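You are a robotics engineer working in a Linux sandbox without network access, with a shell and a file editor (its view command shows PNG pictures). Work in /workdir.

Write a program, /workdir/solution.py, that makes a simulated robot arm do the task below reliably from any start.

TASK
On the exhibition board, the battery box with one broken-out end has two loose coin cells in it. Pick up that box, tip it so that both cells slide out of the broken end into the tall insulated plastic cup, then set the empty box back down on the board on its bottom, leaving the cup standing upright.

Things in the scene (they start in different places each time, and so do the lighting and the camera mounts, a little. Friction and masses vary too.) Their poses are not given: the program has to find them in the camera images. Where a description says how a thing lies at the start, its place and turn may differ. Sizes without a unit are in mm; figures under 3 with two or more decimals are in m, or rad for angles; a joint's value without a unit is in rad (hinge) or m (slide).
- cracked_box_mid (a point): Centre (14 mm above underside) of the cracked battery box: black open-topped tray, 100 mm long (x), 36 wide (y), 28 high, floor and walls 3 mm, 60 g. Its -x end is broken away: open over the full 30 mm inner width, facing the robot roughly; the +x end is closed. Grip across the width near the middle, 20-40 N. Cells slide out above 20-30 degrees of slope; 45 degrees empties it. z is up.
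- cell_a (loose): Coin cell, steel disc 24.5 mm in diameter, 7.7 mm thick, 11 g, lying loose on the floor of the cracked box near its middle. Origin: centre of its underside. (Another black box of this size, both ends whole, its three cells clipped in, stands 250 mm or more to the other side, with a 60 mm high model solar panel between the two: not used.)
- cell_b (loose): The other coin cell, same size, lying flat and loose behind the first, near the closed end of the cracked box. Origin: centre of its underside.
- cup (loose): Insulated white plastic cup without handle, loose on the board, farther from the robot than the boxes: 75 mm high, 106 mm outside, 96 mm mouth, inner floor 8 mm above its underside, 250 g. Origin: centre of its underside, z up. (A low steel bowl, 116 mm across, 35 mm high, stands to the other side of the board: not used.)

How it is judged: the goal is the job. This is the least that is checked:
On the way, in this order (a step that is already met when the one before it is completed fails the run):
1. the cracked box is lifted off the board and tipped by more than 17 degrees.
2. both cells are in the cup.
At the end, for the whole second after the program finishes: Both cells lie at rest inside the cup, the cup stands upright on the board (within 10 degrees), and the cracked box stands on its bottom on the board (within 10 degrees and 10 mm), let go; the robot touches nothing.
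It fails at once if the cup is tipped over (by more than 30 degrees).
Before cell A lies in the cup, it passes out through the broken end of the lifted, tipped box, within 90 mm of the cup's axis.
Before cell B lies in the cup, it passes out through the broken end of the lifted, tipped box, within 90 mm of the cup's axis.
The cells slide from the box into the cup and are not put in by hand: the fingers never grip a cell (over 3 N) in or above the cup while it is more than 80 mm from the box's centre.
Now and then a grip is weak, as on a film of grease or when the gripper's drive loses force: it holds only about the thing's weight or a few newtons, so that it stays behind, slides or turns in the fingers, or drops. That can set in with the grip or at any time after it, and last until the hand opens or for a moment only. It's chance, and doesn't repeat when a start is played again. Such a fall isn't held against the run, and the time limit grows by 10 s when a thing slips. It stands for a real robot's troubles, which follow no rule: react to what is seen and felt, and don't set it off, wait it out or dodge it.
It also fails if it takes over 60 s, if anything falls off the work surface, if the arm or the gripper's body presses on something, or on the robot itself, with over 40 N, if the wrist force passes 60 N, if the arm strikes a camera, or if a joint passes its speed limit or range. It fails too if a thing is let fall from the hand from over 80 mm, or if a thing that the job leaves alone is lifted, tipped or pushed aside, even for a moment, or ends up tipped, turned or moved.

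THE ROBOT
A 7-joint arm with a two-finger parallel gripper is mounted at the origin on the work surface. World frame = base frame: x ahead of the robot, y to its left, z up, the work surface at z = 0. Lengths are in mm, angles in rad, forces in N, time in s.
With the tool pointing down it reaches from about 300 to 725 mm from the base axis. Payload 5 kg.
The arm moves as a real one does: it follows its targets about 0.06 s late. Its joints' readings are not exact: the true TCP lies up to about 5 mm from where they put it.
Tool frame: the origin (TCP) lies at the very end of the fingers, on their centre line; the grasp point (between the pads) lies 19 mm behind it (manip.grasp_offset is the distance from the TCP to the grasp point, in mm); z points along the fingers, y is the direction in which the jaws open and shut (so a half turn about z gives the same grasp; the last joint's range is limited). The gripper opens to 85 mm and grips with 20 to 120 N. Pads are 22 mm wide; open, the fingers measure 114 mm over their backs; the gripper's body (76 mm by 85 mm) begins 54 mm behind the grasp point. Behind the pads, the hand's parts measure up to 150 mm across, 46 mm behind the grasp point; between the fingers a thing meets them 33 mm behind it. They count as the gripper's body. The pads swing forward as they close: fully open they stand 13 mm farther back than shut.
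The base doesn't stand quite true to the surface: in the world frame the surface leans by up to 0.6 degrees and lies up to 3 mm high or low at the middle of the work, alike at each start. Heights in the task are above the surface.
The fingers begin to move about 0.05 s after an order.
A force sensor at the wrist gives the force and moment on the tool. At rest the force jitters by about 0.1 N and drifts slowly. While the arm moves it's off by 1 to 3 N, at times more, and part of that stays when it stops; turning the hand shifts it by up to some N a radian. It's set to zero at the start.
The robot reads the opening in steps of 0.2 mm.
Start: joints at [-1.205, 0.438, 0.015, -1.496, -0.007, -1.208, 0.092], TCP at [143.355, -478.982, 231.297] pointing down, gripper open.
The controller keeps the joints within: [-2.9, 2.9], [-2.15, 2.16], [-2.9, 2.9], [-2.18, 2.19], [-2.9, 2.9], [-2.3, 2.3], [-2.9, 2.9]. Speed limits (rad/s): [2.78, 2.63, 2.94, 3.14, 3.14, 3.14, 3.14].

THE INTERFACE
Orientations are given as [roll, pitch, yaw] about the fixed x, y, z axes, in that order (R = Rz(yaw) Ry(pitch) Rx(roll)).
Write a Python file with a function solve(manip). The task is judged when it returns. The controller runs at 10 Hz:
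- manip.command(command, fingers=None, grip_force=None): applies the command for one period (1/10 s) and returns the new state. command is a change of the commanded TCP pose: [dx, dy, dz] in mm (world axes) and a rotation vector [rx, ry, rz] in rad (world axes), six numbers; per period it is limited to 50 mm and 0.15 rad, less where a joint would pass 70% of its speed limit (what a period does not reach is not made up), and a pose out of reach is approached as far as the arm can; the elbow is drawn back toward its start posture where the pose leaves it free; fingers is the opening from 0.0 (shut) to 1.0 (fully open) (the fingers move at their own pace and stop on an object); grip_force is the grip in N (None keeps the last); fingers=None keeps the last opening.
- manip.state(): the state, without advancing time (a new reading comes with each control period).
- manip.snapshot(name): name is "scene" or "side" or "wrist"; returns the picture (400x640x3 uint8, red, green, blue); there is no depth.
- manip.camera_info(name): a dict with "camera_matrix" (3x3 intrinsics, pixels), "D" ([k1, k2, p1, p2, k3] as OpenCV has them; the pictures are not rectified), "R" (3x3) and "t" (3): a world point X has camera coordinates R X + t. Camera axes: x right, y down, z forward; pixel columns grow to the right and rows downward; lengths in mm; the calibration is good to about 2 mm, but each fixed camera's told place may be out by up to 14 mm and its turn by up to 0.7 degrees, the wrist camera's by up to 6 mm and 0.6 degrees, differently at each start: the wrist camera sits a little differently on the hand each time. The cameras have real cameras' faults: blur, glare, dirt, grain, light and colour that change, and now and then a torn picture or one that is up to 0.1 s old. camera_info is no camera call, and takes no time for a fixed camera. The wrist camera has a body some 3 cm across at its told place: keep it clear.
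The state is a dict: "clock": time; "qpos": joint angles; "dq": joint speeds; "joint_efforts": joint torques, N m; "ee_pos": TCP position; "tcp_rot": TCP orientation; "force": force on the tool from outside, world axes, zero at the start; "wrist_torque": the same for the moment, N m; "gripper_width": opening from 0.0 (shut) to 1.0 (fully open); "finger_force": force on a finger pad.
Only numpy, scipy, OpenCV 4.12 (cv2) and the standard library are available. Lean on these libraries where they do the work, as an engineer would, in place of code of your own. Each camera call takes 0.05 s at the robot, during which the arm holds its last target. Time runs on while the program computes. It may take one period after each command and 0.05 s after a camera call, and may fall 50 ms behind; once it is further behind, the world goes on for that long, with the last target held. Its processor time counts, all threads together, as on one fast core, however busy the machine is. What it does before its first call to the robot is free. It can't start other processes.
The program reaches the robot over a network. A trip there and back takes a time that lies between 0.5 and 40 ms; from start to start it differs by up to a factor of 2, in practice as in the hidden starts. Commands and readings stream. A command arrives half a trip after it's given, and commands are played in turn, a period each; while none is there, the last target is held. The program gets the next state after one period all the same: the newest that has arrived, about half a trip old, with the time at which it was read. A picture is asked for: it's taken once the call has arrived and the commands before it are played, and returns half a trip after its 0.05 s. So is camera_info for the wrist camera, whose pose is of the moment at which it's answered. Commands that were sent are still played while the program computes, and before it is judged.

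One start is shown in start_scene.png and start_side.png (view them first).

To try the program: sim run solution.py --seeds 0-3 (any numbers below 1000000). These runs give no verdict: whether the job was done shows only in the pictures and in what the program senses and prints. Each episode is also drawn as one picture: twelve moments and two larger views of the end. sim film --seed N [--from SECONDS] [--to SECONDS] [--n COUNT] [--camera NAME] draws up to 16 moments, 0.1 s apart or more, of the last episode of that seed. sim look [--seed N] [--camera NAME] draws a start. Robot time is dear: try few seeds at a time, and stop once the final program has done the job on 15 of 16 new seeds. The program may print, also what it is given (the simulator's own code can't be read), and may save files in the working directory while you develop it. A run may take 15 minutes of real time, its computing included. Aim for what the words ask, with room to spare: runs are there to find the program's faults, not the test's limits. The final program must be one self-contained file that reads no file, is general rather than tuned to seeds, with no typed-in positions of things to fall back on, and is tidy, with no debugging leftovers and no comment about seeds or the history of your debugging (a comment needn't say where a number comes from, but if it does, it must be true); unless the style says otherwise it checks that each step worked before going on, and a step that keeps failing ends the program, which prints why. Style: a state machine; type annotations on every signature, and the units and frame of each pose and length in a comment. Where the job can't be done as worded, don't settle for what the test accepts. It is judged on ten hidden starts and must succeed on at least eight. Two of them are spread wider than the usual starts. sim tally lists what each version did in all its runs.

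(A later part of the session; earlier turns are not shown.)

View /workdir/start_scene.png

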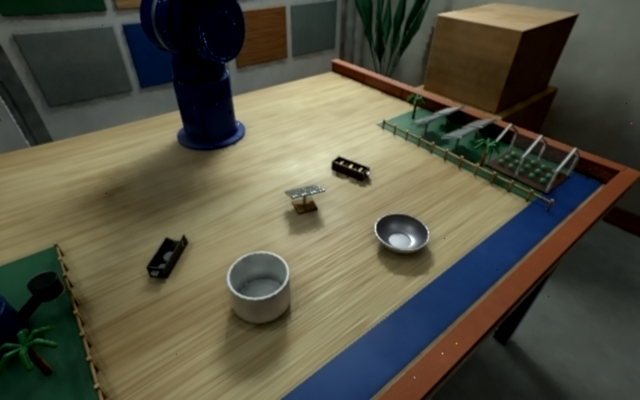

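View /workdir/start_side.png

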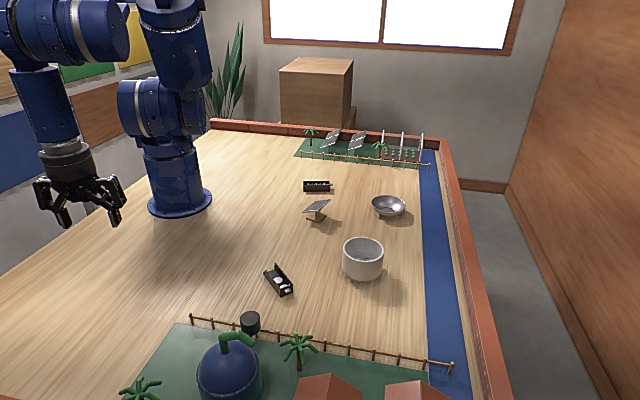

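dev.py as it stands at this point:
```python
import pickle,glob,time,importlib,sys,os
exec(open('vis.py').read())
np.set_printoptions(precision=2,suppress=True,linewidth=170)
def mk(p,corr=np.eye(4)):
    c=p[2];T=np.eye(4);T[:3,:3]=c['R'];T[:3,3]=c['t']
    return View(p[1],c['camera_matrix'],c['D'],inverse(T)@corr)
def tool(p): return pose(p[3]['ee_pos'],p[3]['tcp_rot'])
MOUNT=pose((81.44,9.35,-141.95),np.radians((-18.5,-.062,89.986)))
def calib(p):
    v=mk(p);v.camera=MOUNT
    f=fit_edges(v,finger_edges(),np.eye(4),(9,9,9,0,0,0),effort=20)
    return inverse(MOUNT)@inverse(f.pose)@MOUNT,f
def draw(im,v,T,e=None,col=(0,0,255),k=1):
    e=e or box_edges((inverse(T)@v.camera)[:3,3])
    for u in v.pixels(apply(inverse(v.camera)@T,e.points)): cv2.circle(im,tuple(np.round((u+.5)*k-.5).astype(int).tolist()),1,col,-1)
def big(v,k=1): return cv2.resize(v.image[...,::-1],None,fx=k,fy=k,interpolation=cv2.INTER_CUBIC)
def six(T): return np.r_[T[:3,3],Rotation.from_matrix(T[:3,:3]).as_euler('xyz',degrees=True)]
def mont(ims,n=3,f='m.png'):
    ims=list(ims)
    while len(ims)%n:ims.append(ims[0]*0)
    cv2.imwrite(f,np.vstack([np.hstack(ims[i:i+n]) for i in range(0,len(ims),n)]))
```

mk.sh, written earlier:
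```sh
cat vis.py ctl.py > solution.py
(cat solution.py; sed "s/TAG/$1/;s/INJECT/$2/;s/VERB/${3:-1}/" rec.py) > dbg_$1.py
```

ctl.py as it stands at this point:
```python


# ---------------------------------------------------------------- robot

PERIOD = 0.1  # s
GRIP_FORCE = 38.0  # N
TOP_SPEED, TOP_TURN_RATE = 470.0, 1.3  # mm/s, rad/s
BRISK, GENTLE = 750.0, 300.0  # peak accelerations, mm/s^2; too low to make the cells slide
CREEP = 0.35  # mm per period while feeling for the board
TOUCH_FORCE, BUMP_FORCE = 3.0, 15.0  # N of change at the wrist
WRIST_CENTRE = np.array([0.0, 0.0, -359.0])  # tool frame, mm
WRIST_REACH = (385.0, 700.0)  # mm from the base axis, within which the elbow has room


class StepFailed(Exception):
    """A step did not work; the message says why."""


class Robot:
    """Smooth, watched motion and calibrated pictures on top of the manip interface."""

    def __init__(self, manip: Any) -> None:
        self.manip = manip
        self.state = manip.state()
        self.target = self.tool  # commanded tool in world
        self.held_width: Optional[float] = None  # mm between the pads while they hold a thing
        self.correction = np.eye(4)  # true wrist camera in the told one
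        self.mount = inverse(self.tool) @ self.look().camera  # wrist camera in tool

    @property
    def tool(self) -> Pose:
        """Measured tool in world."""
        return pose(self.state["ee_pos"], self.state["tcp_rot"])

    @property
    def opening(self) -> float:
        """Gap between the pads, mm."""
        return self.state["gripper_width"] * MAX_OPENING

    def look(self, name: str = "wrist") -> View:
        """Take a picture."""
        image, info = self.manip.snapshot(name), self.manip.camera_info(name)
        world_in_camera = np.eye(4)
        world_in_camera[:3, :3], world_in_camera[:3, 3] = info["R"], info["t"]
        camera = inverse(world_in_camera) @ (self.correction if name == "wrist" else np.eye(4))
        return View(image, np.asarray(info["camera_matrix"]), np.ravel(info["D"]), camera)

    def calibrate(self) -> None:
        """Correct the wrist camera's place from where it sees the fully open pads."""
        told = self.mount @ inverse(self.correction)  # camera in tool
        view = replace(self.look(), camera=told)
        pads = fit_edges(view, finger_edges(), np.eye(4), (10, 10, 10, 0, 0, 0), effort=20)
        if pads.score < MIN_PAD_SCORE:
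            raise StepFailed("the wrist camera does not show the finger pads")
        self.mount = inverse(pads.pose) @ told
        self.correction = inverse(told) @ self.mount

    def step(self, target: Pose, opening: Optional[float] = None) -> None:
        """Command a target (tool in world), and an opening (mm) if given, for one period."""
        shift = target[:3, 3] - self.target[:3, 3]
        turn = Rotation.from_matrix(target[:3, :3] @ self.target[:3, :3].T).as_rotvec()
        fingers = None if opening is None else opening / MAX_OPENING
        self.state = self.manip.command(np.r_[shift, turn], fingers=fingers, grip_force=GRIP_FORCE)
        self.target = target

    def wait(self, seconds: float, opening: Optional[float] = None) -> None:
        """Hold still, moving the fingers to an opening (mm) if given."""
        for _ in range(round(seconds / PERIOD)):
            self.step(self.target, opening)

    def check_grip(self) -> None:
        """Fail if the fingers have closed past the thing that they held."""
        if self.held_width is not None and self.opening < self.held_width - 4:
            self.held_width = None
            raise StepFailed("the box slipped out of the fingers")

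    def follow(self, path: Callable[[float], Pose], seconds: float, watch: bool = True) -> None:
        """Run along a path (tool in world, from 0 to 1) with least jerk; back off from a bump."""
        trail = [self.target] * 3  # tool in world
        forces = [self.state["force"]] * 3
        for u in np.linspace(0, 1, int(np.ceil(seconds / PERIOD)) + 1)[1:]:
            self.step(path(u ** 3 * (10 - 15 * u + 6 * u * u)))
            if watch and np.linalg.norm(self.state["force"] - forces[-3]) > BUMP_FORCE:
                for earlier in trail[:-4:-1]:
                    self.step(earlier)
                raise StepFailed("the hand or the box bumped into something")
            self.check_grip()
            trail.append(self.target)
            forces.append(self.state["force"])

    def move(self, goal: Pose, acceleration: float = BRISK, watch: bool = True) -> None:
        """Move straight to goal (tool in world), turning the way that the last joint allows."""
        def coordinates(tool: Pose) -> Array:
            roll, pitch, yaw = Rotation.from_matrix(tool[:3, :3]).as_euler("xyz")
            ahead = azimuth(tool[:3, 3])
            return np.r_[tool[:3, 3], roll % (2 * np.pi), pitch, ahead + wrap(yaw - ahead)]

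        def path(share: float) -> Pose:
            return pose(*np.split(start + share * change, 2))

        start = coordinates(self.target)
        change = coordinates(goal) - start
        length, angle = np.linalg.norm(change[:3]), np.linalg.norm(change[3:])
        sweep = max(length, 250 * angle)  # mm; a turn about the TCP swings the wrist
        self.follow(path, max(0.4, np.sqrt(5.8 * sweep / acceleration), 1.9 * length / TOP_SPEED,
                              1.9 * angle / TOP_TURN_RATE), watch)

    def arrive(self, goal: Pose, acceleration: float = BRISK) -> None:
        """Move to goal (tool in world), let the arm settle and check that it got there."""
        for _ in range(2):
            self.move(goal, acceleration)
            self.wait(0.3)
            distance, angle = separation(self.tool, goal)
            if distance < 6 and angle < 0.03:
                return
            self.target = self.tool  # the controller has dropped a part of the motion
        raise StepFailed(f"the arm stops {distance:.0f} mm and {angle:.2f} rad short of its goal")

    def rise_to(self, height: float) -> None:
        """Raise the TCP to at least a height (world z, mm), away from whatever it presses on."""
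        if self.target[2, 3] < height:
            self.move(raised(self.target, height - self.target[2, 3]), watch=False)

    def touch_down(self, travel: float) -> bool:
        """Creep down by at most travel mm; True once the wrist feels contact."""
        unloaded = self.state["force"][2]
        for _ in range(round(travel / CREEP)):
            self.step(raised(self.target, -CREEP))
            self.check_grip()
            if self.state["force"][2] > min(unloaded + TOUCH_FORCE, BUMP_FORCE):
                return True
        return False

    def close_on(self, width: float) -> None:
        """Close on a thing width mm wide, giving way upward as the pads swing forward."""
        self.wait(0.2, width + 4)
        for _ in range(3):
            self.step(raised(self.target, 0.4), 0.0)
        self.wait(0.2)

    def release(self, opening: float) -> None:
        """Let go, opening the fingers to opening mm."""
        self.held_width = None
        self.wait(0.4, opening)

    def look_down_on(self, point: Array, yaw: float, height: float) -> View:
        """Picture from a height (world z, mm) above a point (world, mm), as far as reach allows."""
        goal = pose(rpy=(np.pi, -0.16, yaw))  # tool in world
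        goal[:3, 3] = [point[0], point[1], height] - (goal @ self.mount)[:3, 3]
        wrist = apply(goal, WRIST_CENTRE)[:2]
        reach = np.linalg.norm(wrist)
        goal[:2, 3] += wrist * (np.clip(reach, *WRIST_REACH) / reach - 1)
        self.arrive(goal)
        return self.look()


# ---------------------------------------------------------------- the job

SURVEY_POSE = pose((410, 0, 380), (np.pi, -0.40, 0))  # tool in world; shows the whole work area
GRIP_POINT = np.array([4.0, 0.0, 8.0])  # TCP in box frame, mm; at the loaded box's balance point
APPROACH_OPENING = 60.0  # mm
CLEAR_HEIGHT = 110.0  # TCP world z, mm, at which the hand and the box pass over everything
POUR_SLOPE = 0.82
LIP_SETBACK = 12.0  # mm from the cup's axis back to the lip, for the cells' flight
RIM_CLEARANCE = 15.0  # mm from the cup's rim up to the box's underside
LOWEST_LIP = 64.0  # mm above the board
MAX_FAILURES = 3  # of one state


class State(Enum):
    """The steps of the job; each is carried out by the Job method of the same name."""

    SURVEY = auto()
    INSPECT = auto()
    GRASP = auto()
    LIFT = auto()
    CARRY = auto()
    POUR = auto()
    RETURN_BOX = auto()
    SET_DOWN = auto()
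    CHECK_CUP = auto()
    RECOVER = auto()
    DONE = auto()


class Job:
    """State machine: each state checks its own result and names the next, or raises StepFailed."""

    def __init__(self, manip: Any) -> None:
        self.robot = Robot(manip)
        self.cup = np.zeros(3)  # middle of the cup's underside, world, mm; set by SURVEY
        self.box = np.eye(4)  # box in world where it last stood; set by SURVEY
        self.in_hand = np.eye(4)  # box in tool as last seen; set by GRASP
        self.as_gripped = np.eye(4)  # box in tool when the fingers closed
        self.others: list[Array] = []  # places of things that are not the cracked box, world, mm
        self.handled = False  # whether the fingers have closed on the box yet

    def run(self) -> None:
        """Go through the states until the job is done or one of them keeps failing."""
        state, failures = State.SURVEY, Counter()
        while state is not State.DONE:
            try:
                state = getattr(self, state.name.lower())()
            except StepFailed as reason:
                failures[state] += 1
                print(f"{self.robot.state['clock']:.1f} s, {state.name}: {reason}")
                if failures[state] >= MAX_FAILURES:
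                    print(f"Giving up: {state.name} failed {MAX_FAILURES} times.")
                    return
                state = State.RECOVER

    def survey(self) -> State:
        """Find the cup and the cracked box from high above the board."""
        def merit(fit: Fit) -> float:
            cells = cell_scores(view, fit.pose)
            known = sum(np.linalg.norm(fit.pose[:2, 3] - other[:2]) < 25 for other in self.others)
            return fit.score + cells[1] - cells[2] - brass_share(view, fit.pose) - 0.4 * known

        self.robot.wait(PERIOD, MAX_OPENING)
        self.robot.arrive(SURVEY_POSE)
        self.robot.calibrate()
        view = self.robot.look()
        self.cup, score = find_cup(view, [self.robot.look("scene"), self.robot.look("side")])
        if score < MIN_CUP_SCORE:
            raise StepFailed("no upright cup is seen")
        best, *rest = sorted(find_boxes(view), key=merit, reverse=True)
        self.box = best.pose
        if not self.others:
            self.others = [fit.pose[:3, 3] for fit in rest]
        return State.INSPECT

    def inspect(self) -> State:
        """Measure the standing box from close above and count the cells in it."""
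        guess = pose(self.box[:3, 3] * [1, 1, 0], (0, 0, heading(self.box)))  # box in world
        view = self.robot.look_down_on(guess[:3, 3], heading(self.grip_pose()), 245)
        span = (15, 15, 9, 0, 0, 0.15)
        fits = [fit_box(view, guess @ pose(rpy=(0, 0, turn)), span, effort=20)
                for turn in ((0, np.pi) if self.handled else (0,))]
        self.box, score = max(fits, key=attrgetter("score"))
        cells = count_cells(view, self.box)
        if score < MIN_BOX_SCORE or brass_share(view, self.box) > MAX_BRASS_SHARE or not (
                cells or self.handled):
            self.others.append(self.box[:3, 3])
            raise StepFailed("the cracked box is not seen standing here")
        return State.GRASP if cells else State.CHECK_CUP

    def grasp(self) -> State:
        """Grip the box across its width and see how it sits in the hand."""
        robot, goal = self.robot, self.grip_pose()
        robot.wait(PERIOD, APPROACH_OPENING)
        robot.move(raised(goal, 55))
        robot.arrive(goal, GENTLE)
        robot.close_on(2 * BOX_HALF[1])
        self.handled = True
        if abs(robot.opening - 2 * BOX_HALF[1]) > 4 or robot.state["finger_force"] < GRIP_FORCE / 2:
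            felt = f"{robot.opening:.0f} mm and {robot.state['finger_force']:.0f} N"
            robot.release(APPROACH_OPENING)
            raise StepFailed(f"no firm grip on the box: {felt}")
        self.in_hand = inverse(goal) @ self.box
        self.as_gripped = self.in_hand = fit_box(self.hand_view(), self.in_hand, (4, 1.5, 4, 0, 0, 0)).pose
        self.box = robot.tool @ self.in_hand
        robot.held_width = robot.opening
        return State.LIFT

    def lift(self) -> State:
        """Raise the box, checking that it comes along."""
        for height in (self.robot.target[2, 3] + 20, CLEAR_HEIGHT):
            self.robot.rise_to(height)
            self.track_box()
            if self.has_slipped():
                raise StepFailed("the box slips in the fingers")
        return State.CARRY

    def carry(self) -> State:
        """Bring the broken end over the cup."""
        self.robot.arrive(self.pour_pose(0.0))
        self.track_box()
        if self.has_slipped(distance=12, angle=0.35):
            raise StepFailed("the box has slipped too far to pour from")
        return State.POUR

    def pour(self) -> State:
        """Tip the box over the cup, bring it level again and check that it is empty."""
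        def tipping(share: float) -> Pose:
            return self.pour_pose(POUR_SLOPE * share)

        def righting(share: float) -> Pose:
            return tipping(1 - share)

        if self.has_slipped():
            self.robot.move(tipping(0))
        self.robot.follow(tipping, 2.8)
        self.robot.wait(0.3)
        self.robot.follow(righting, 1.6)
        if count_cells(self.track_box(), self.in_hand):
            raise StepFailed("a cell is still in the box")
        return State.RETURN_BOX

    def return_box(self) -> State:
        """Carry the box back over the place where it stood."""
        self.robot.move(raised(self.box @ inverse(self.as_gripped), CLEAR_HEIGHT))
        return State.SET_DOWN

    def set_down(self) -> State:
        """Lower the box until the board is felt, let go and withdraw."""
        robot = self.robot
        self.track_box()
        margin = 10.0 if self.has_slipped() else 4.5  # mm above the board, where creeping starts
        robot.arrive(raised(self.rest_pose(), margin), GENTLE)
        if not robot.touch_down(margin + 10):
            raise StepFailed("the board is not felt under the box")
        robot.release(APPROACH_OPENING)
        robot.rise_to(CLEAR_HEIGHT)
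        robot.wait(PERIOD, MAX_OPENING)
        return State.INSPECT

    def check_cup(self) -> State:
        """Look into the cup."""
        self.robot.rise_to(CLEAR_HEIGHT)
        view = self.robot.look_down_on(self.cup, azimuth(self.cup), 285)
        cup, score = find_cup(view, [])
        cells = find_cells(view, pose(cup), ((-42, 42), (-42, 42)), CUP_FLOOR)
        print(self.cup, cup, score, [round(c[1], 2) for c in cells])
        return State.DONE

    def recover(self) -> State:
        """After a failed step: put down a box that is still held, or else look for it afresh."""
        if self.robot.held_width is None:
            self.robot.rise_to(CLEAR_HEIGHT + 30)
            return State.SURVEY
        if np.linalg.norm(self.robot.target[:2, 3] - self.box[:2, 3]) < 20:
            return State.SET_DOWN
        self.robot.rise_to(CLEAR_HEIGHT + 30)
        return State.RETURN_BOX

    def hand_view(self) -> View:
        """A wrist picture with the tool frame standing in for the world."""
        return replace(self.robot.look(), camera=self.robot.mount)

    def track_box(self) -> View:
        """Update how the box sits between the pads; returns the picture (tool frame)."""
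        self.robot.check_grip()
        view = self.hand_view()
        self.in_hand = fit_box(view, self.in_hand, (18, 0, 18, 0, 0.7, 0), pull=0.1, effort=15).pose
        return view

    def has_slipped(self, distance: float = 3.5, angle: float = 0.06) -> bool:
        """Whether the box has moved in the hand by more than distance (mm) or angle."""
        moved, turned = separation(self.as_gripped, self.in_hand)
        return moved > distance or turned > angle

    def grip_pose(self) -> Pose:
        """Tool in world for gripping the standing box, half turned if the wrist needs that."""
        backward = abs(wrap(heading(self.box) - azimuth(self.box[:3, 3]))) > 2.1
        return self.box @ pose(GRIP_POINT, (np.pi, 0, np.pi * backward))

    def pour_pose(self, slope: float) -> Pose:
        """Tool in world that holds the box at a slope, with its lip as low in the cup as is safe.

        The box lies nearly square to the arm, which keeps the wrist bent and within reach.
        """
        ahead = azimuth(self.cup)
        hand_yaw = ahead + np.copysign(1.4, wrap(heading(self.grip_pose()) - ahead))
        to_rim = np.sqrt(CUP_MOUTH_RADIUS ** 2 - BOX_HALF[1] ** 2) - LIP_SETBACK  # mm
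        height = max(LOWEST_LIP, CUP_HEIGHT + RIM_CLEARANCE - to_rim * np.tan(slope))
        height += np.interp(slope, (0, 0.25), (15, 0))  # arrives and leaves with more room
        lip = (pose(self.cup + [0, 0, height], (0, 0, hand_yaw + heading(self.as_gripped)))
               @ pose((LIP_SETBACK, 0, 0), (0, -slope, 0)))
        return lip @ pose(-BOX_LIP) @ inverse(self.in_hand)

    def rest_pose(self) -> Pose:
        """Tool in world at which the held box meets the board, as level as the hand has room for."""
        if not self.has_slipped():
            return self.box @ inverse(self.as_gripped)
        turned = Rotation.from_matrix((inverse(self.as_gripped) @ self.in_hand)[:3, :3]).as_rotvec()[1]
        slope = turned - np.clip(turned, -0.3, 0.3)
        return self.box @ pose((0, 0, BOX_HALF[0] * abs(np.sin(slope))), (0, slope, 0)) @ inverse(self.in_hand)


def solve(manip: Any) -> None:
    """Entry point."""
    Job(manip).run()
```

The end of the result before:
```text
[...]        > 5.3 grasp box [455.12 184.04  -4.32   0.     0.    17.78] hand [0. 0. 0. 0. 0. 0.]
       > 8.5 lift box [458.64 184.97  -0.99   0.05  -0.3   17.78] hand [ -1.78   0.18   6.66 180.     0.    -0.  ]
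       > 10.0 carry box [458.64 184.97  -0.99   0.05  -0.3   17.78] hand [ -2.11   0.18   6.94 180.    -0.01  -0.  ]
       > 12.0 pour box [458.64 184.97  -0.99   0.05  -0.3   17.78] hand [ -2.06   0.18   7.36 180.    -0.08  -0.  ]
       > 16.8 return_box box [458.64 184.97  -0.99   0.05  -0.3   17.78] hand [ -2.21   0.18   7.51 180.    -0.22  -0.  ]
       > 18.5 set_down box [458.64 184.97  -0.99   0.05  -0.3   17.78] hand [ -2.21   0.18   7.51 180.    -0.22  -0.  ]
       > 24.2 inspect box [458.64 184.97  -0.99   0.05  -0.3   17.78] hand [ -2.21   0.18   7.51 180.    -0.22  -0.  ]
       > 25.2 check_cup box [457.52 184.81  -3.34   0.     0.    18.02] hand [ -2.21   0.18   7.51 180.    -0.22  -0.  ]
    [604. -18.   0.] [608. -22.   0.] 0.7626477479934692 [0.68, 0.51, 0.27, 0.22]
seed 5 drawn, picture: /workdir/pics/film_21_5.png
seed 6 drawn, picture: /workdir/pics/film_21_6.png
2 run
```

```bash
cd /workdir; cat > lg.py <<'E'
from dev import *
L,P=pickle.load(open(sys.argv[1],'rb'));r=list(map(float,sys.argv[2:]))
for s in L:
    if any(a<s['clock']<b for a,b in zip(r[::2],r[1::2])): print(round(s['clock'],2),s['ee_pos'],s['force'],s['wrist_torque'],round(s['gripper_width']*85,1),round(s['finger_force'],1))
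E
python3 lg.py data/p4_35136.pkl 7 9 20 23.6;echo; python3 lg.py data/p4_34585.pkl 7.2 8.6 20 23
```

```text
7.08 [460.97 186.18  25.53] [-3.22 -0.71  0.54] [-0.03  0.07 -0.08] 60.0 0.0
7.18 [460.18 185.6   16.39] [-1.64 -0.92 -0.36] [-0.05  0.08 -0.07] 60.0 0.0
7.28 [459.02 184.92   9.45] [-2.31 -1.26  0.23] [-0.03  0.09 -0.06] 60.0 0.0
7.38 [458.71 184.78   5.41] [-2.28 -0.88  0.13] [-0.04  0.07 -0.07] 60.0 0.0
7.48 [458.19 184.55   3.8 ] [-2.11 -1.46 -0.18] [-0.04  0.08 -0.06] 60.0 0.0
7.58 [457.66 184.31   3.74] [-2.52 -1.49  0.23] [-0.03  0.09 -0.06] 60.0 0.0
7.68 [457.16 184.01   3.9 ] [-2.08 -0.85  0.1 ] [-0.03  0.08 -0.07] 60.0 0.0
7.78 [456.96 183.87   4.  ] [-2.61 -0.8   0.2 ] [-0.03  0.08 -0.06] 60.0 0.0
7.88 [458.07 184.46   4.05] [-2.41 -0.94  0.55] [-0.03  0.07 -0.07] 57.5 0.0
7.98 [458.74 184.81   3.94] [-2.54 -1.07  0.04] [-0.05  0.08 -0.08] 43.2 0.0
8.08 [459.04 185.02   3.97] [-2.52 -1.23 -0.2 ] [-0.03  0.09 -0.08] 37.6 0.0
8.18 [459.56 185.2    4.42] [-2.51 -1.11 -0.91] [-0.05  0.08 -0.07] 35.0 38.1
8.28 [459.9  185.49   4.79] [-2.68 -1.03 -1.09] [-0.03  0.08 -0.07] 35.0 38.1
8.38 [460.39 185.79   5.23] [-2.85 -1.15 -0.83] [-0.04  0.09 -0.07] 35.0 38.1
8.48 [460.25 185.66   5.68] [-2.63 -0.94 -0.65] [-0.03  0.11 -0.07] 35.0 38.1
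8.69 [459.09 184.9    5.45] [-2.22 -1.17  0.01] [-0.04  0.03 -0.08] 35.0 38.1
8.79 [456.88 184.42   5.83] [-2.14 -0.79 -1.58] [-0.01  0.07 -0.09] 35.0 38.1
8.89 [455.38 183.18  10.97] [-3.87 -0.96 -1.64] [-0.06  0.09 -0.06] 35.0 38.1
8.99 [457.8  184.09  20.98] [-1.87 -0.67  0.25] [-0.05  0.08 -0.08] 35.0 38.1
20.02 [459.99 185.17  11.72] [-2.34 -0.7  -0.09] [-0.03  0.07 -0.06] 35.0 38.6
20.12 [460.25 185.24  10.69] [-2.45 -0.86 -0.42] [-0.03  0.08 -0.08] 35.0 38.6
20.22 [460.23 185.22  10.34] [-2.46 -0.88 -0.32] [-0.04  0.09 -0.08] 35.0 38.6
20.32 [460.01 185.12  10.  ] [-2.69 -0.52 -0.71] [-0.05  0.09 -0.08] 35.0 38.6
20.42 [459.76 185.     9.63] [-2.27 -0.63 -0.54] [-0.03  0.1  -0.07] 35.0 38.6
20.52 [459.6  184.92   9.32] [-2.69 -0.67 -0.45] [-0.03  0.09 -0.08] 35.0 38.6
20.62 [459.58 184.9    8.94] [-2.8  -1.04 -0.52] [-0.05  0.09 -0.06] 35.0 38.6
20.72 [459.61 184.91   8.61] [-2.56 -1.01 -0.45] [-0.05  0.09 -0.07] 35.0 38.6
20.82 [459.65 184.91   8.29] [-2.61 -1.18 -0.49] [-0.04  0.08 -0.08] 35.0 38.6
20.92 [459.63 184.93   7.99] [-2.54 -0.8  -0.16] [-0.05  0.08 -0.08] 35.0 38.6
21.02 [459.68 184.92   7.67] [-2.62 -0.97 -0.47] [-0.05  0.08 -0.07] 35.0 38.6
21.12 [459.71 184.98   7.43] [-2.45 -1.2  -0.57] [-0.05  0.08 -0.07] 35.0 38.6
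21.22 [460.1  185.19   7.76] [-2.36 -0.74 -0.93] [-0.03  0.09 -0.07] 35.0 38.6
21.32 [460.39 185.36   7.91] [-2.28 -0.8  -0.55] [-0.04  0.09 -0.07] 35.0 38.6
21.42 [460.47 185.43   7.69] [-2.37 -0.78 -0.56] [-0.04  0.09 -0.07] 35.0 38.6
21.52 [460.5  185.43   7.41] [-2.35 -0.77 -0.59] [-0.04  0.09 -0.08] 35.0 38.6
21.62 [460.55 185.5    7.18] [-2.41 -0.88 -0.36] [-0.03  0.08 -0.06] 35.0 38.6
21.72 [460.63 185.49   6.95] [-2.44 -0.78 -0.36] [-0.05  0.1  -0.06] 35.0 38.6
21.82 [460.68 185.51   6.72] [-2.41 -0.73 -0.38] [-0.03  0.1  -0.07] 35.0 38.6
21.92 [460.78 185.55   6.5 ] [-2.39 -0.63 -0.37] [-0.03  0.09 -0.06] 35.0 38.6
22.02 [460.89 185.65   6.33] [-2.4  -0.78 -0.51] [-0.03  0.08 -0.06] 35.0 38.6
22.12 [460.95 185.71   6.09] [-2.65 -0.95 -0.69] [-0.02  0.11 -0.07] 35.0 38.6
22.22 [461.06 185.74   5.93] [-2.47 -0.69 -0.49] [-0.03  0.09 -0.08] 35.0 38.6
22.32 [461.16 185.78   5.74] [-2.66 -0.85 -0.66] [-0.06  0.1  -0.06] 35.0 38.6
22.42 [461.25 185.86   5.55] [-2.49 -0.89 -0.72] [-0.03  0.09 -0.06] 35.0 38.6
22.52 [461.36 185.91   5.4 ] [-2.54 -0.64 -0.32] [-0.05  0.11 -0.06] 35.0 38.6
22.62 [461.11 185.76   4.58] [-2.41 -0.84 -0.78] [-0.03  0.09 -0.07] 35.0 38.6
22.72 [461.06 185.66   4.06] [-11.95   2.96  53.26] [ 0.81  2.   -0.06] 35.0 45.1
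22.82 [460.93 185.62   3.72] [-2.77 -0.72 -2.04] [-0.05  0.13 -0.07] 37.5 0.0
22.92 [460.65 185.58   3.13] [-2.59 -0.58  0.19] [-0.05  0.1  -0.08] 52.0 0.0
23.02 [460.38 185.43   2.85] [-2.38 -0.65  0.26] [-0.03  0.08 -0.07] 60.0 0.0
23.12 [460.37 185.3    2.73] [-2.55 -0.7   0.08] [-0.04  0.07 -0.07] 60.0 0.0
23.22 [460.29 185.2    2.65] [-2.44 -0.97  0.32] [-0.06  0.08 -0.06] 60.0 0.0
23.32 [460.38 185.21   2.63] [-2.45 -1.02  0.21] [-0.04  0.08 -0.08] 60.0 0.0
23.42 [458.41 184.19   5.04] [-2.69 -1.06 -1.68] [-0.05  0.07 -0.07] 60.0 0.0
23.52 [455.06 182.88  16.44] [-2.37 -1.15 -0.84] [-0.03  0.07 -0.08] 60.0 0.0

7.23 [ 437.85 -217.89    4.54] [-0.7  -1.02 -0.14] [-0.05  0.05  0.03] 60.0 0.0
7.33 [ 438.34 -217.53    3.13] [-0.97 -0.75  0.  ] [-0.06  0.05  0.04] 60.0 0.0
7.43 [ 438.59 -217.23    3.03] [-0.63 -0.95  0.23] [-0.05  0.04  0.04] 60.0 0.0
7.53 [ 438.63 -216.95    2.98] [-0.72 -0.79  0.05] [-0.06  0.04  0.03] 60.0 0.0
7.63 [ 438.67 -216.76    2.95] [-0.59 -0.61 -0.06] [-0.02  0.04  0.03] 60.0 0.0
7.73 [ 438.04 -217.55    3.15] [-0.45 -0.64 -0.42] [-0.05  0.06  0.04] 57.5 0.0
7.83 [ 437.5  -218.14    3.4 ] [-0.87 -0.81 -0.2 ] [-0.05  0.06  0.05] 43.2 0.0
7.93 [ 437.5  -217.93    3.52] [-0.43 -0.86 -0.32] [-0.04  0.04  0.03] 37.6 0.0
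8.03 [ 437.6  -217.86    3.64] [ 2.75 -0.39 11.9 ] [ 0.1  -0.63 -0.04] 35.0 37.2
8.13 [ 437.53 -217.74    3.68] [ 0.46 -2.87  8.69] [-0.43 -0.18  0.03] 35.0 37.0
8.23 [ 437.42 -217.67    3.68] [ 0.81 -1.78  5.64] [-0.21 -0.24  0.03] 35.0 37.2
8.33 [ 437.32 -217.6     3.7 ] [ 0.06 -1.56  3.56] [-0.2  -0.1   0.04] 35.0 37.5
8.53 [ 437.45 -217.47    3.76] [-0.76 -0.5  -1.26] [-0.03  0.06  0.03] 35.0 37.9
20.04 [ 436.73 -217.67   19.03] [-0.56 -1.27 -0.63] [-0.04  0.05  0.03] 35.0 38.9
20.14 [ 436.78 -217.69   12.97] [-0.71 -1.19 -1.36] [-0.04  0.06  0.02] 35.0 38.9
20.24 [ 436.93 -217.77    9.68] [-0.54 -0.72 -1.31] [-0.06  0.05  0.02] 35.0 38.9
20.34 [ 436.72 -217.71    8.53] [-0.36 -1.05 -0.88] [-0.05  0.04  0.03] 35.0 38.9
20.44 [ 436.44 -217.63    8.58] [-0.73 -0.88 -0.77] [-0.06  0.04  0.03] 35.0 38.9
20.54 [ 436.14 -217.47    8.69] [-0.49 -0.82 -0.57] [-0.05  0.04  0.02] 35.0 38.9
20.64 [ 435.77 -217.39    8.74] [-0.56 -1.15 -0.87] [-0.06  0.02  0.04] 35.0 38.9
20.74 [ 435.25 -217.14    8.17] [-0.68 -1.28 -0.93] [-0.04  0.06  0.03] 35.0 38.9
20.84 [ 435.99 -217.47    7.83] [-0.37 -0.83 -0.85] [-0.05  0.03  0.02] 35.0 38.9
20.94 [ 436.55 -217.68    7.6 ] [-0.42 -0.93 -0.39] [-0.05  0.04  0.04] 35.0 38.9
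21.04 [ 436.58 -217.71    7.34] [-0.73 -1.06 -0.35] [-0.05  0.05  0.04] 35.0 38.9
21.14 [ 436.59 -217.69    7.11] [-0.53 -0.96 -0.48] [-0.06  0.04  0.03] 35.0 38.9
21.24 [ 437.3  -217.98    6.87] [-0.14 -0.8  -0.43] [-0.06  0.05  0.03] 35.0 38.9
21.34 [ 437.34 -217.93    6.55] [-0.21 -0.63 -0.21] [-0.03  0.04  0.03] 35.0 38.9
21.44 [ 437.35 -217.99    6.19] [-0.44 -0.98 -0.81] [-0.04  0.04  0.03] 35.0 38.9
21.54 [ 437.34 -217.98    5.81] [-0.58 -0.82 -0.69] [-0.05  0.06  0.03] 35.0 38.9
21.64 [ 437.37 -217.98    5.48] [-0.75 -0.83 -0.47] [-0.04  0.05  0.02] 35.0 38.9
21.74 [ 437.39 -217.94    5.12] [-0.56 -0.94 -0.74] [-0.05  0.04  0.04] 35.0 38.9
21.84 [ 437.38 -217.99    4.78] [-0.42 -0.69 -0.6 ] [-0.03  0.04  0.02] 35.0 38.9
21.94 [ 437.37 -217.97    4.41] [-0.39 -0.88 -0.65] [-0.04  0.05  0.02] 35.0 38.9
22.04 [ 437.37 -217.97    4.06] [-0.5  -0.9  -0.62] [-0.04  0.04  0.02] 35.0 38.9
22.14 [ 437.38 -217.97    3.74] [-0.56 -0.62  0.35] [-0.03  0.05  0.04] 35.0 39.0
22.24 [ 437.45 -218.11    3.7 ] [-2.85  1.77 13.21] [0.59 0.42 0.04] 35.0 40.7
22.34 [ 437.55 -218.17    3.57] [-1.61 -0.28 -0.42] [-0.02  0.08  0.01] 37.5 0.0
22.44 [ 437.51 -218.08    3.2 ] [-0.63 -0.84  0.28] [-0.06  0.05  0.02] 51.8 0.0
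22.54 [ 437.4  -217.99    3.  ] [-0.6  -0.87  0.15] [-0.04  0.05  0.04] 60.0 0.0
22.64 [ 437.54 -218.05    3.06] [-0.79 -0.84  0.16] [-0.03  0.04  0.02] 60.0 0.0
22.74 [ 437.64 -218.13    3.18] [-0.61 -0.66  0.05] [-0.05  0.04  0.02] 60.0 0.0
22.84 [ 438.02 -218.25    3.41] [-0.88 -0.81  0.01] [-0.04  0.04  0.04] 60.0 0.0
22.94 [ 435.66 -217.29    5.92] [-1.53 -0.12 -2.13] [-0.04  0.06  0.02] 60.0 0.0
```

```bash
cd /workdir; python3 - <<'E'
s=open('ctl.py').read()
def rep(a,b):
    global s
    assert a in s,a
    s=s.replace(a,b)
def sec(a,b,new):
    global s
    i=s.index(a);j=s.index(b,i);s=s[:i]+new+s[j:]
rep("GRIP_FORCE = 38.0  # N","FIRM_GRIP, LIGHT_GRIP = 38.0, 20.0  # N")
rep("grip_force=GRIP_FORCE)","grip_force=self.grip)")
rep("GRIP_FORCE / 2","FIRM_GRIP / 2")
rep("        self.held_width: Opt","        self.grip = FIRM_GRIP\n        self.held_width: Opt")
rep("3.0, 15.0","2.0, 15.0")
sec("    def touch_down","    def release",'''    def touch_down(self, travel: float) -> bool:
        """Creep down by at most travel mm; True once the wrist feels contact."""
        unloaded = min(self.state["force"][2], MAX_FORCE_DRIFT)
        for _ in range(round(travel / CREEP)):
            if self.state["force"][2] > unloaded + TOUCH_FORCE:
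                return True
            self.step(raised(self.target, -CREEP))
            self.check_grip()
        return False

    def close_on(self, width: float) -> Pose:
        """Grip a thing width mm wide; returns tool in world as the pads met it."""
        self.grip = FIRM_GRIP
        self.wait(0.2, width + 4)
        for _ in range(5):
            self.step(raised(self.target, 0.4), 0.0)  # gives way as the pads swing forward
            if self.state["finger_force"] > FIRM_GRIP / 4:
                break
        met = self.tool
        self.wait(0.2)
        if abs(self.opening - width) > 4 or self.state["finger_force"] < FIRM_GRIP / 2:
            felt = f"{self.opening:.0f} mm, {self.state['finger_force']:.0f} N"
            self.release(width + 20)
            raise StepFailed(f"no firm grip on a thing {width:.0f} mm wide ({felt})")
        self.held_width = self.opening
        return met

''')
rep("WRIST_CENTRE = np","MAX_FORCE_DRIFT = 4.0  # N that the wrist may show with nothing touched\nWRIST_CENTRE = np")
sec("        robot.close_on(","        return State.LIFT",'''        self.handled = True
        met = robot.close_on(2 * BOX_HALF[1])  # tool in world
        planned = inverse(goal) @ self.box  # box in tool
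        self.in_hand = fit_box(self.hand_view(), planned, (4, 1.5, 4, 0, 0, 0)).pose
        self.as_gripped, self.box = self.in_hand, met @ self.in_hand
''')
rep("margin = 10.0 if self.has_slipped() else 4.5 ","robot.grip = LIGHT_GRIP\n        margin = 8.0 if self.has_slipped() else 3.0 ")
sec('''        """Tool in world at which the held''','''        return self.box @ pose((0, 0, BOX_HALF[0] * abs''','''        """Tool in world at which the held box first meets the board.

        It lands on one end and pivots between the pads, as a flat landing is too stiff.
        A box that has turned in the hand is levelled only as far as the hand has room to lean.
        """
        in_hand = self.in_hand if self.has_slipped() else self.as_gripped
        turned = Rotation.from_matrix((inverse(self.as_gripped) @ in_hand)[:3, :3]).as_rotvec()[1]
        slope = np.copysign(max(LANDING_SLOPE, abs(turned) - MAX_LEAN), turned + MAX_LEAN)
''')
sec('''        return self.box @ pose((0, 0, BOX_HALF[0] * abs''','\n\n\ndef solve','''        landing = pose((0, 0, BOX_HALF[0] * abs(np.sin(slope))), (0, slope, 0))  # in the standing box
        return self.box @ landing @ inverse(in_hand)''')
rep("POUR_SLOPE = 0.82","POUR_SLOPE, LANDING_SLOPE, MAX_LEAN = 0.82, 0.05, 0.3")
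open('ctl.py','w').write(s)
E
sh mk.sh p4 None 0 && sim run dbg_p4.py --seeds 6-7
sh mk.sh i1 "('carry',6,2,42)" 1; sim run dbg_i1.py --seeds 8
sh mk.sh i2 "('pour',12,2,42)" 1; sim run dbg_i2.py --seeds 9
sh mk.sh i3 "('return_box',9,2,42)" 1; sim run dbg_i3.py --seeds 10;  python3 lg.py data/p4_35136.pkl 20 22
```

```text
unused ['solve'] long [273]
seed 6: ran (27.88 s, 0.27 s of it while the program computed)
  peaks (forces smoothed over 0.04 s; joint_speed as a share of its limit): {'wrist_N': 7.98, 'joint_speed': 0.45}
  printed:
    data/p4_35136.pkl
    [604. -18.   0.] [608. -20.   0.] 0.7695349454879761 [0.62, 0.61, 0.26, 0.24]
seed 7: ran (28.97 s, 0.28 s of it while the program computed)
  peaks (forces smoothed over 0.04 s; joint_speed as a share of its limit): {'wrist_N': 18.09, 'joint_speed': 0.41}
  printed:
    data/p4_34986.pkl
    [540. 254.   0.] [546. 258.   0.] 0.7609503865242004 [0.67, 0.32, 0.3, 0.29]
seed 6 drawn, picture: /workdir/pics/film_23_6.png
seed 7 drawn, picture: /workdir/pics/film_23_7.png
2 run
unused ['solve'] long [273]
seed 8: ran (38.14 s, 0.5 s of it while the program computed)
  peaks (forces smoothed over 0.04 s; joint_speed as a share of its limit): {'wrist_N': 18.2, 'joint_speed': 0.42}
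  printed:
    data/i1_31431.pkl
       > 0.0 survey box [0. 0. 0. 0. 0. 0.] hand [0. 0. 0. 0. 0. 0.]
       > 2.8 inspect box [419.55 225.66   0.     0.     0.    24.19] hand [0. 0. 0. 0. 0. 0.]
       > 5.3 grasp box [419.48 228.09  -5.65   0.     0.    24.48] hand [0. 0. 0. 0. 0. 0.]
       > 8.3 lift box [421.52 228.84  -3.12   0.03  -0.2   24.48] hand [  -2.49   -0.04    6.19 -180.      0.      0.  ]
       > 9.8 carry box [421.52 228.84  -3.12   0.03  -0.2   24.48] hand [  -2.49   -0.04    6.19 -180.      0.      0.  ]
    10.8 s, CARRY: the box slipped out of the fingers
       > 10.8 recover box [421.52 228.84  -3.12   0.03  -0.2   24.48] hand [  -2.49   -0.04    6.19 -180.      0.      0.  ]
       > 11.3 survey box [421.52 228.84  -3.12   0.03  -0.2   24.48] hand [  -2.49   -0.04    6.19 -180.      0.      0.  ]
       > 13.4 inspect box [466.97 219.17   0.     0.     0.    32.13] hand [  -2.49   -0.04    6.19 -180.      0.      0.  ]
       > 15.9 grasp box [468.05 222.99  -4.24   0.     0.    31.96] hand [  -2.49   -0.04    6.19 -180.      0.      0.  ]
       > 19.0 lift box [469.03 223.39  -3.6   -0.02  -0.05  31.99] hand [ -1.96  -0.19   8.16 180.     0.     0.  ]
       > 20.6 carry box [469.03 223.39  -3.6   -0.02  -0.05  31.99] hand [ -1.97  -0.19   8.39 180.     0.07   0.  ]
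       > 22.5 pour box [469.03 223.39  -3.6   -0.02  -0.05  31.99] hand [ -1.98  -0.19   8.63 180.     0.11   0.  ]
       > 27.3 return_box box [469.03 223.39  -3.6   -0.02  -0.05  31.99] hand [ -1.98  -0.19   8.63 180.     0.11   0.  ]
       > 28.9 set_down box [469.03 223.39  -3.6   -0.02  -0.05  31.99] hand [ -1.98  -0.19   8.63 180.     0.11   0.  ]
       > 33.5 inspect box [469.03 223.39  -3.6   -0.02  -0.05  31.99] hand [ -1.98  -0.19   8.53 180.     0.1    0.  ]
       > 34.6 check_cup box [468.63 222.03  -3.82   0.     0.    32.18] hand [ -1.98  -0.19   8.53 180.     0.1    0.  ]
    [630. 104.   0.] [630. 106.   0.] 0.7474814653396606 [0.71, 0.69, 0.23, 0.22]
seed 8 drawn, picture: /workdir/pics/film_24_8.png
1 run
unused ['solve'] long [273]
seed 9: ran (30.73 s, 0.97 s of it while the program computed)
  peaks (forces smoothed over 0.04 s; joint_speed as a share of its limit): {'wrist_N': 17.9, 'joint_speed': 0.48}
  printed:
    data/i2_35882.pkl
       > 0.0 survey box [0. 0. 0. 0. 0. 0.] hand [0. 0. 0. 0. 0. 0.]
       > 2.8 inspect box [ 552.48 -218.12    0.      0.      0.    -11.31] hand [0. 0. 0. 0. 0. 0.]
       > 5.2 grasp box [ 551.24 -220.29   -5.16    0.      0.    -11.38] hand [0. 0. 0. 0. 0. 0.]
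       > 8.2 lift box [ 550.89 -221.56   -7.27   -0.02   -0.08  -11.48] hand [  -4.13   -0.     10.62 -180.      0.      0.  ]
       > 9.7 carry box [ 550.89 -221.56   -7.27   -0.02   -0.08  -11.48] hand [  -4.13   -0.     10.62 -180.      0.      0.  ]
       > 12.0 pour box [ 550.89 -221.56   -7.27   -0.02   -0.08  -11.48] hand [  -4.2    -0.     10.52 -180.     -0.1     0.  ]
    13.6 s, POUR: the box slipped out of the fingers
       > 13.6 recover box [ 550.89 -221.56   -7.27   -0.02   -0.08  -11.48] hand [  -4.2    -0.     10.52 -180.     -0.1     0.  ]
       > 14.2 survey box [ 550.89 -221.56   -7.27   -0.02   -0.08  -11.48] hand [  -4.2    -0.     10.52 -180.     -0.1     0.  ]
       > 16.8 inspect box [ 598.06 -114.95    0.      0.      0.     -8.51] hand [  -4.2    -0.     10.52 -180.     -0.1     0.  ]
    19.1 s, INSPECT: the cracked box is not seen standing here
       > 19.1 recover box [ 611.7  -101.9    -0.11    0.      0.    179.96] hand [  -4.2    -0.     10.52 -180.     -0.1     0.  ]
       > 19.9 survey box [ 611.7  -101.9    -0.11    0.      0.    179.96] hand [  -4.2    -0.     10.52 -180.     -0.1     0.  ]
       > 21.8 inspect box [513.62 133.44   0.     0.     0.    30.47] hand [  -4.2    -0.     10.52 -180.     -0.1     0.  ]
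    24.2 s, INSPECT: the cracked box is not seen standing here
       > 24.2 recover box [ 514.32  138.28    1.12    0.      0.   -149.61] hand [  -4.2    -0.     10.52 -180.     -0.1     0.  ]
       > 24.9 survey box [ 514.32  138.28    1.12    0.      0.   -149.61] hand [  -4.2    -0.     10.52 -180.     -0.1     0.  ]
       > 26.9 inspect box [ 598.13 -115.63    0.      0.      0.     -6.17] hand [  -4.2    -0.     10.52 -180.     -0.1     0.  ]
    29.2 s, INSPECT: the cracked box is not seen standing here
    Giving up: INSPECT failed 3 times.
seed 9 drawn, picture: /workdir/pics/film_25_9.png
1 run
unused ['solve'] long [273]
seed 10: ran (38.06 s, 0.5 s of it while the program computed)
  peaks (forces smoothed over 0.04 s; joint_speed as a share of its limit): {'wrist_N': 14.48, 'joint_speed': 0.62}
  printed:
    data/i3_37797.pkl
       > 0.0 survey box [0. 0. 0. 0. 0. 0.] hand [0. 0. 0. 0. 0. 0.]
       > 2.8 inspect box [437.75  78.02   0.     0.     0.   -39.4 ] hand [0. 0. 0. 0. 0. 0.]
       > 5.2 grasp box [439.12  75.55  -4.81   0.     0.   -40.28] hand [0. 0. 0. 0. 0. 0.]
       > 8.2 lift box [440.43  75.14  -2.8    0.16  -0.18 -40.29] hand [  -3.61    0.12    6.82 -180.      0.      0.  ]
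    9.7 s, LIFT: the box slips in the fingers
       > 9.7 recover box [440.43  75.14  -2.8    0.16  -0.18 -40.29] hand [  -4.7     0.12   11.54 -180.     -2.64    0.  ]
       > 9.7 set_down box [440.43  75.14  -2.8    0.16  -0.18 -40.29] hand [  -4.7     0.12   11.54 -180.     -2.64    0.  ]
       > 15.9 inspect box [440.43  75.14  -2.8    0.16  -0.18 -40.29] hand [  -4.7     0.12   11.54 -180.     -2.64    0.  ]
       > 17.0 grasp box [440.46  74.91  -5.11   0.     0.   -40.07] hand [  -4.7     0.12   11.54 -180.     -2.64    0.  ]
       > 20.1 lift box [440.8   73.7   -3.48   0.04   0.02 -40.18] hand [ -2.81   0.09   6.72 180.     0.    -0.  ]
       > 21.6 carry box [440.8   73.7   -3.48   0.04   0.02 -40.18] hand [ -3.18   0.09   7.22 180.    -0.27  -0.  ]
       > 23.7 pour box [440.8   73.7   -3.48   0.04   0.02 -40.18] hand [ -3.22   0.09   7.83 180.    -0.09  -0.  ]
       > 28.5 return_box box [440.8   73.7   -3.48   0.04   0.02 -40.18] hand [ -3.22   0.09   7.83 180.    -0.09  -0.  ]
    29.8 s, RETURN_BOX: the box slipped out of the fingers
       > 29.8 recover box [440.8   73.7   -3.48   0.04   0.02 -40.18] hand [ -3.22   0.09   7.83 180.    -0.09  -0.  ]
       > 30.3 survey box [440.8   73.7   -3.48   0.04   0.02 -40.18] hand [ -3.22   0.09   7.83 180.    -0.09  -0.  ]
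       > 32.1 inspect box [494.78 -43.06   0.     0.     0.   -44.9 ] hand [ -3.22   0.09   7.83 180.    -0.09  -0.  ]
       > 34.5 check_cup box [495.87 -45.69  -4.59   0.     0.   -45.31] hand [ -3.22   0.09   7.83 180.    -0.09  -0.  ]
    [ 624. -178.    0.] [ 626. -184.    0.] 0.7112561464309692 [0.51, 0.51, 0.3, 0.26]
seed 10 drawn, picture: /workdir/pics/film_26_10.png
1 run
20.09 [459.8  184.82  10.03] [-2.53 -0.92 -0.37] [-0.03  0.05 -0.07] 35.0 38.8
20.19 [459.37 184.56   9.56] [-2.43 -0.83 -0.24] [-0.03  0.05 -0.07] 35.0 38.8
20.29 [459.24 184.52   9.17] [-2.61 -0.95 -0.27] [-0.04  0.04 -0.08] 35.0 38.8
20.39 [459.13 184.48   8.82] [-2.75 -0.68 -0.38] [-0.03  0.04 -0.08] 35.0 38.8
20.49 [459.06 184.44   8.39] [-2.65 -0.55 -0.19] [-0.03  0.06 -0.08] 35.0 38.8
20.59 [459.02 184.41   8.01] [-2.43 -0.74 -0.13] [-0.03  0.05 -0.07] 35.0 38.8
20.69 [458.98 184.41   7.61] [-2.57 -0.97 -0.41] [-0.02  0.05 -0.06] 35.0 38.8
20.79 [459.2  184.53   7.66] [-2.54 -1.02 -0.62] [-0.03  0.03 -0.08] 35.0 38.8
20.89 [459.73 184.79   8.11] [-2.64 -0.96 -0.2 ] [-0.03  0.06 -0.09] 35.0 38.8
20.99 [459.98 184.9    8.24] [-2.61 -0.8  -0.45] [-0.03  0.05 -0.07] 35.0 38.8
21.09 [460.02 184.96   7.97] [-2.33 -0.94 -0.29] [-0.02  0.05 -0.08] 35.0 38.8
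21.19 [460.01 184.96   7.63] [-2.45 -0.99 -0.68] [-0.04  0.05 -0.07] 35.0 38.8
21.29 [460.06 185.     7.32] [-2.41 -0.74 -0.79] [-0.03  0.05 -0.08] 35.0 38.8
21.39 [460.07 184.96   7.05] [-2.22 -0.71 -0.41] [-0.04  0.04 -0.06] 35.0 38.8
21.49 [460.12 185.03   6.77] [-2.44 -0.9  -0.57] [-0.03  0.05 -0.08] 35.0 38.8
21.59 [460.21 185.04   6.5 ] [-2.55 -0.97 -0.34] [-0.02  0.05 -0.08] 35.0 38.8
21.69 [460.19 185.05   6.24] [-3.37 -0.83  2.84] [-0.    0.13 -0.05] 35.0 39.1
21.79 [460.24 185.04   6.02] [-2.33 -0.88  0.46] [-0.04  0.05 -0.06] 37.5 0.0
21.89 [460.2  185.03   5.8 ] [-2.48 -0.93  0.57] [-0.02  0.05 -0.08] 51.8 0.0
21.99 [460.03 185.     5.58] [-2.45 -0.53  0.2 ] [-0.03  0.04 -0.06] 60.0 0.0
```

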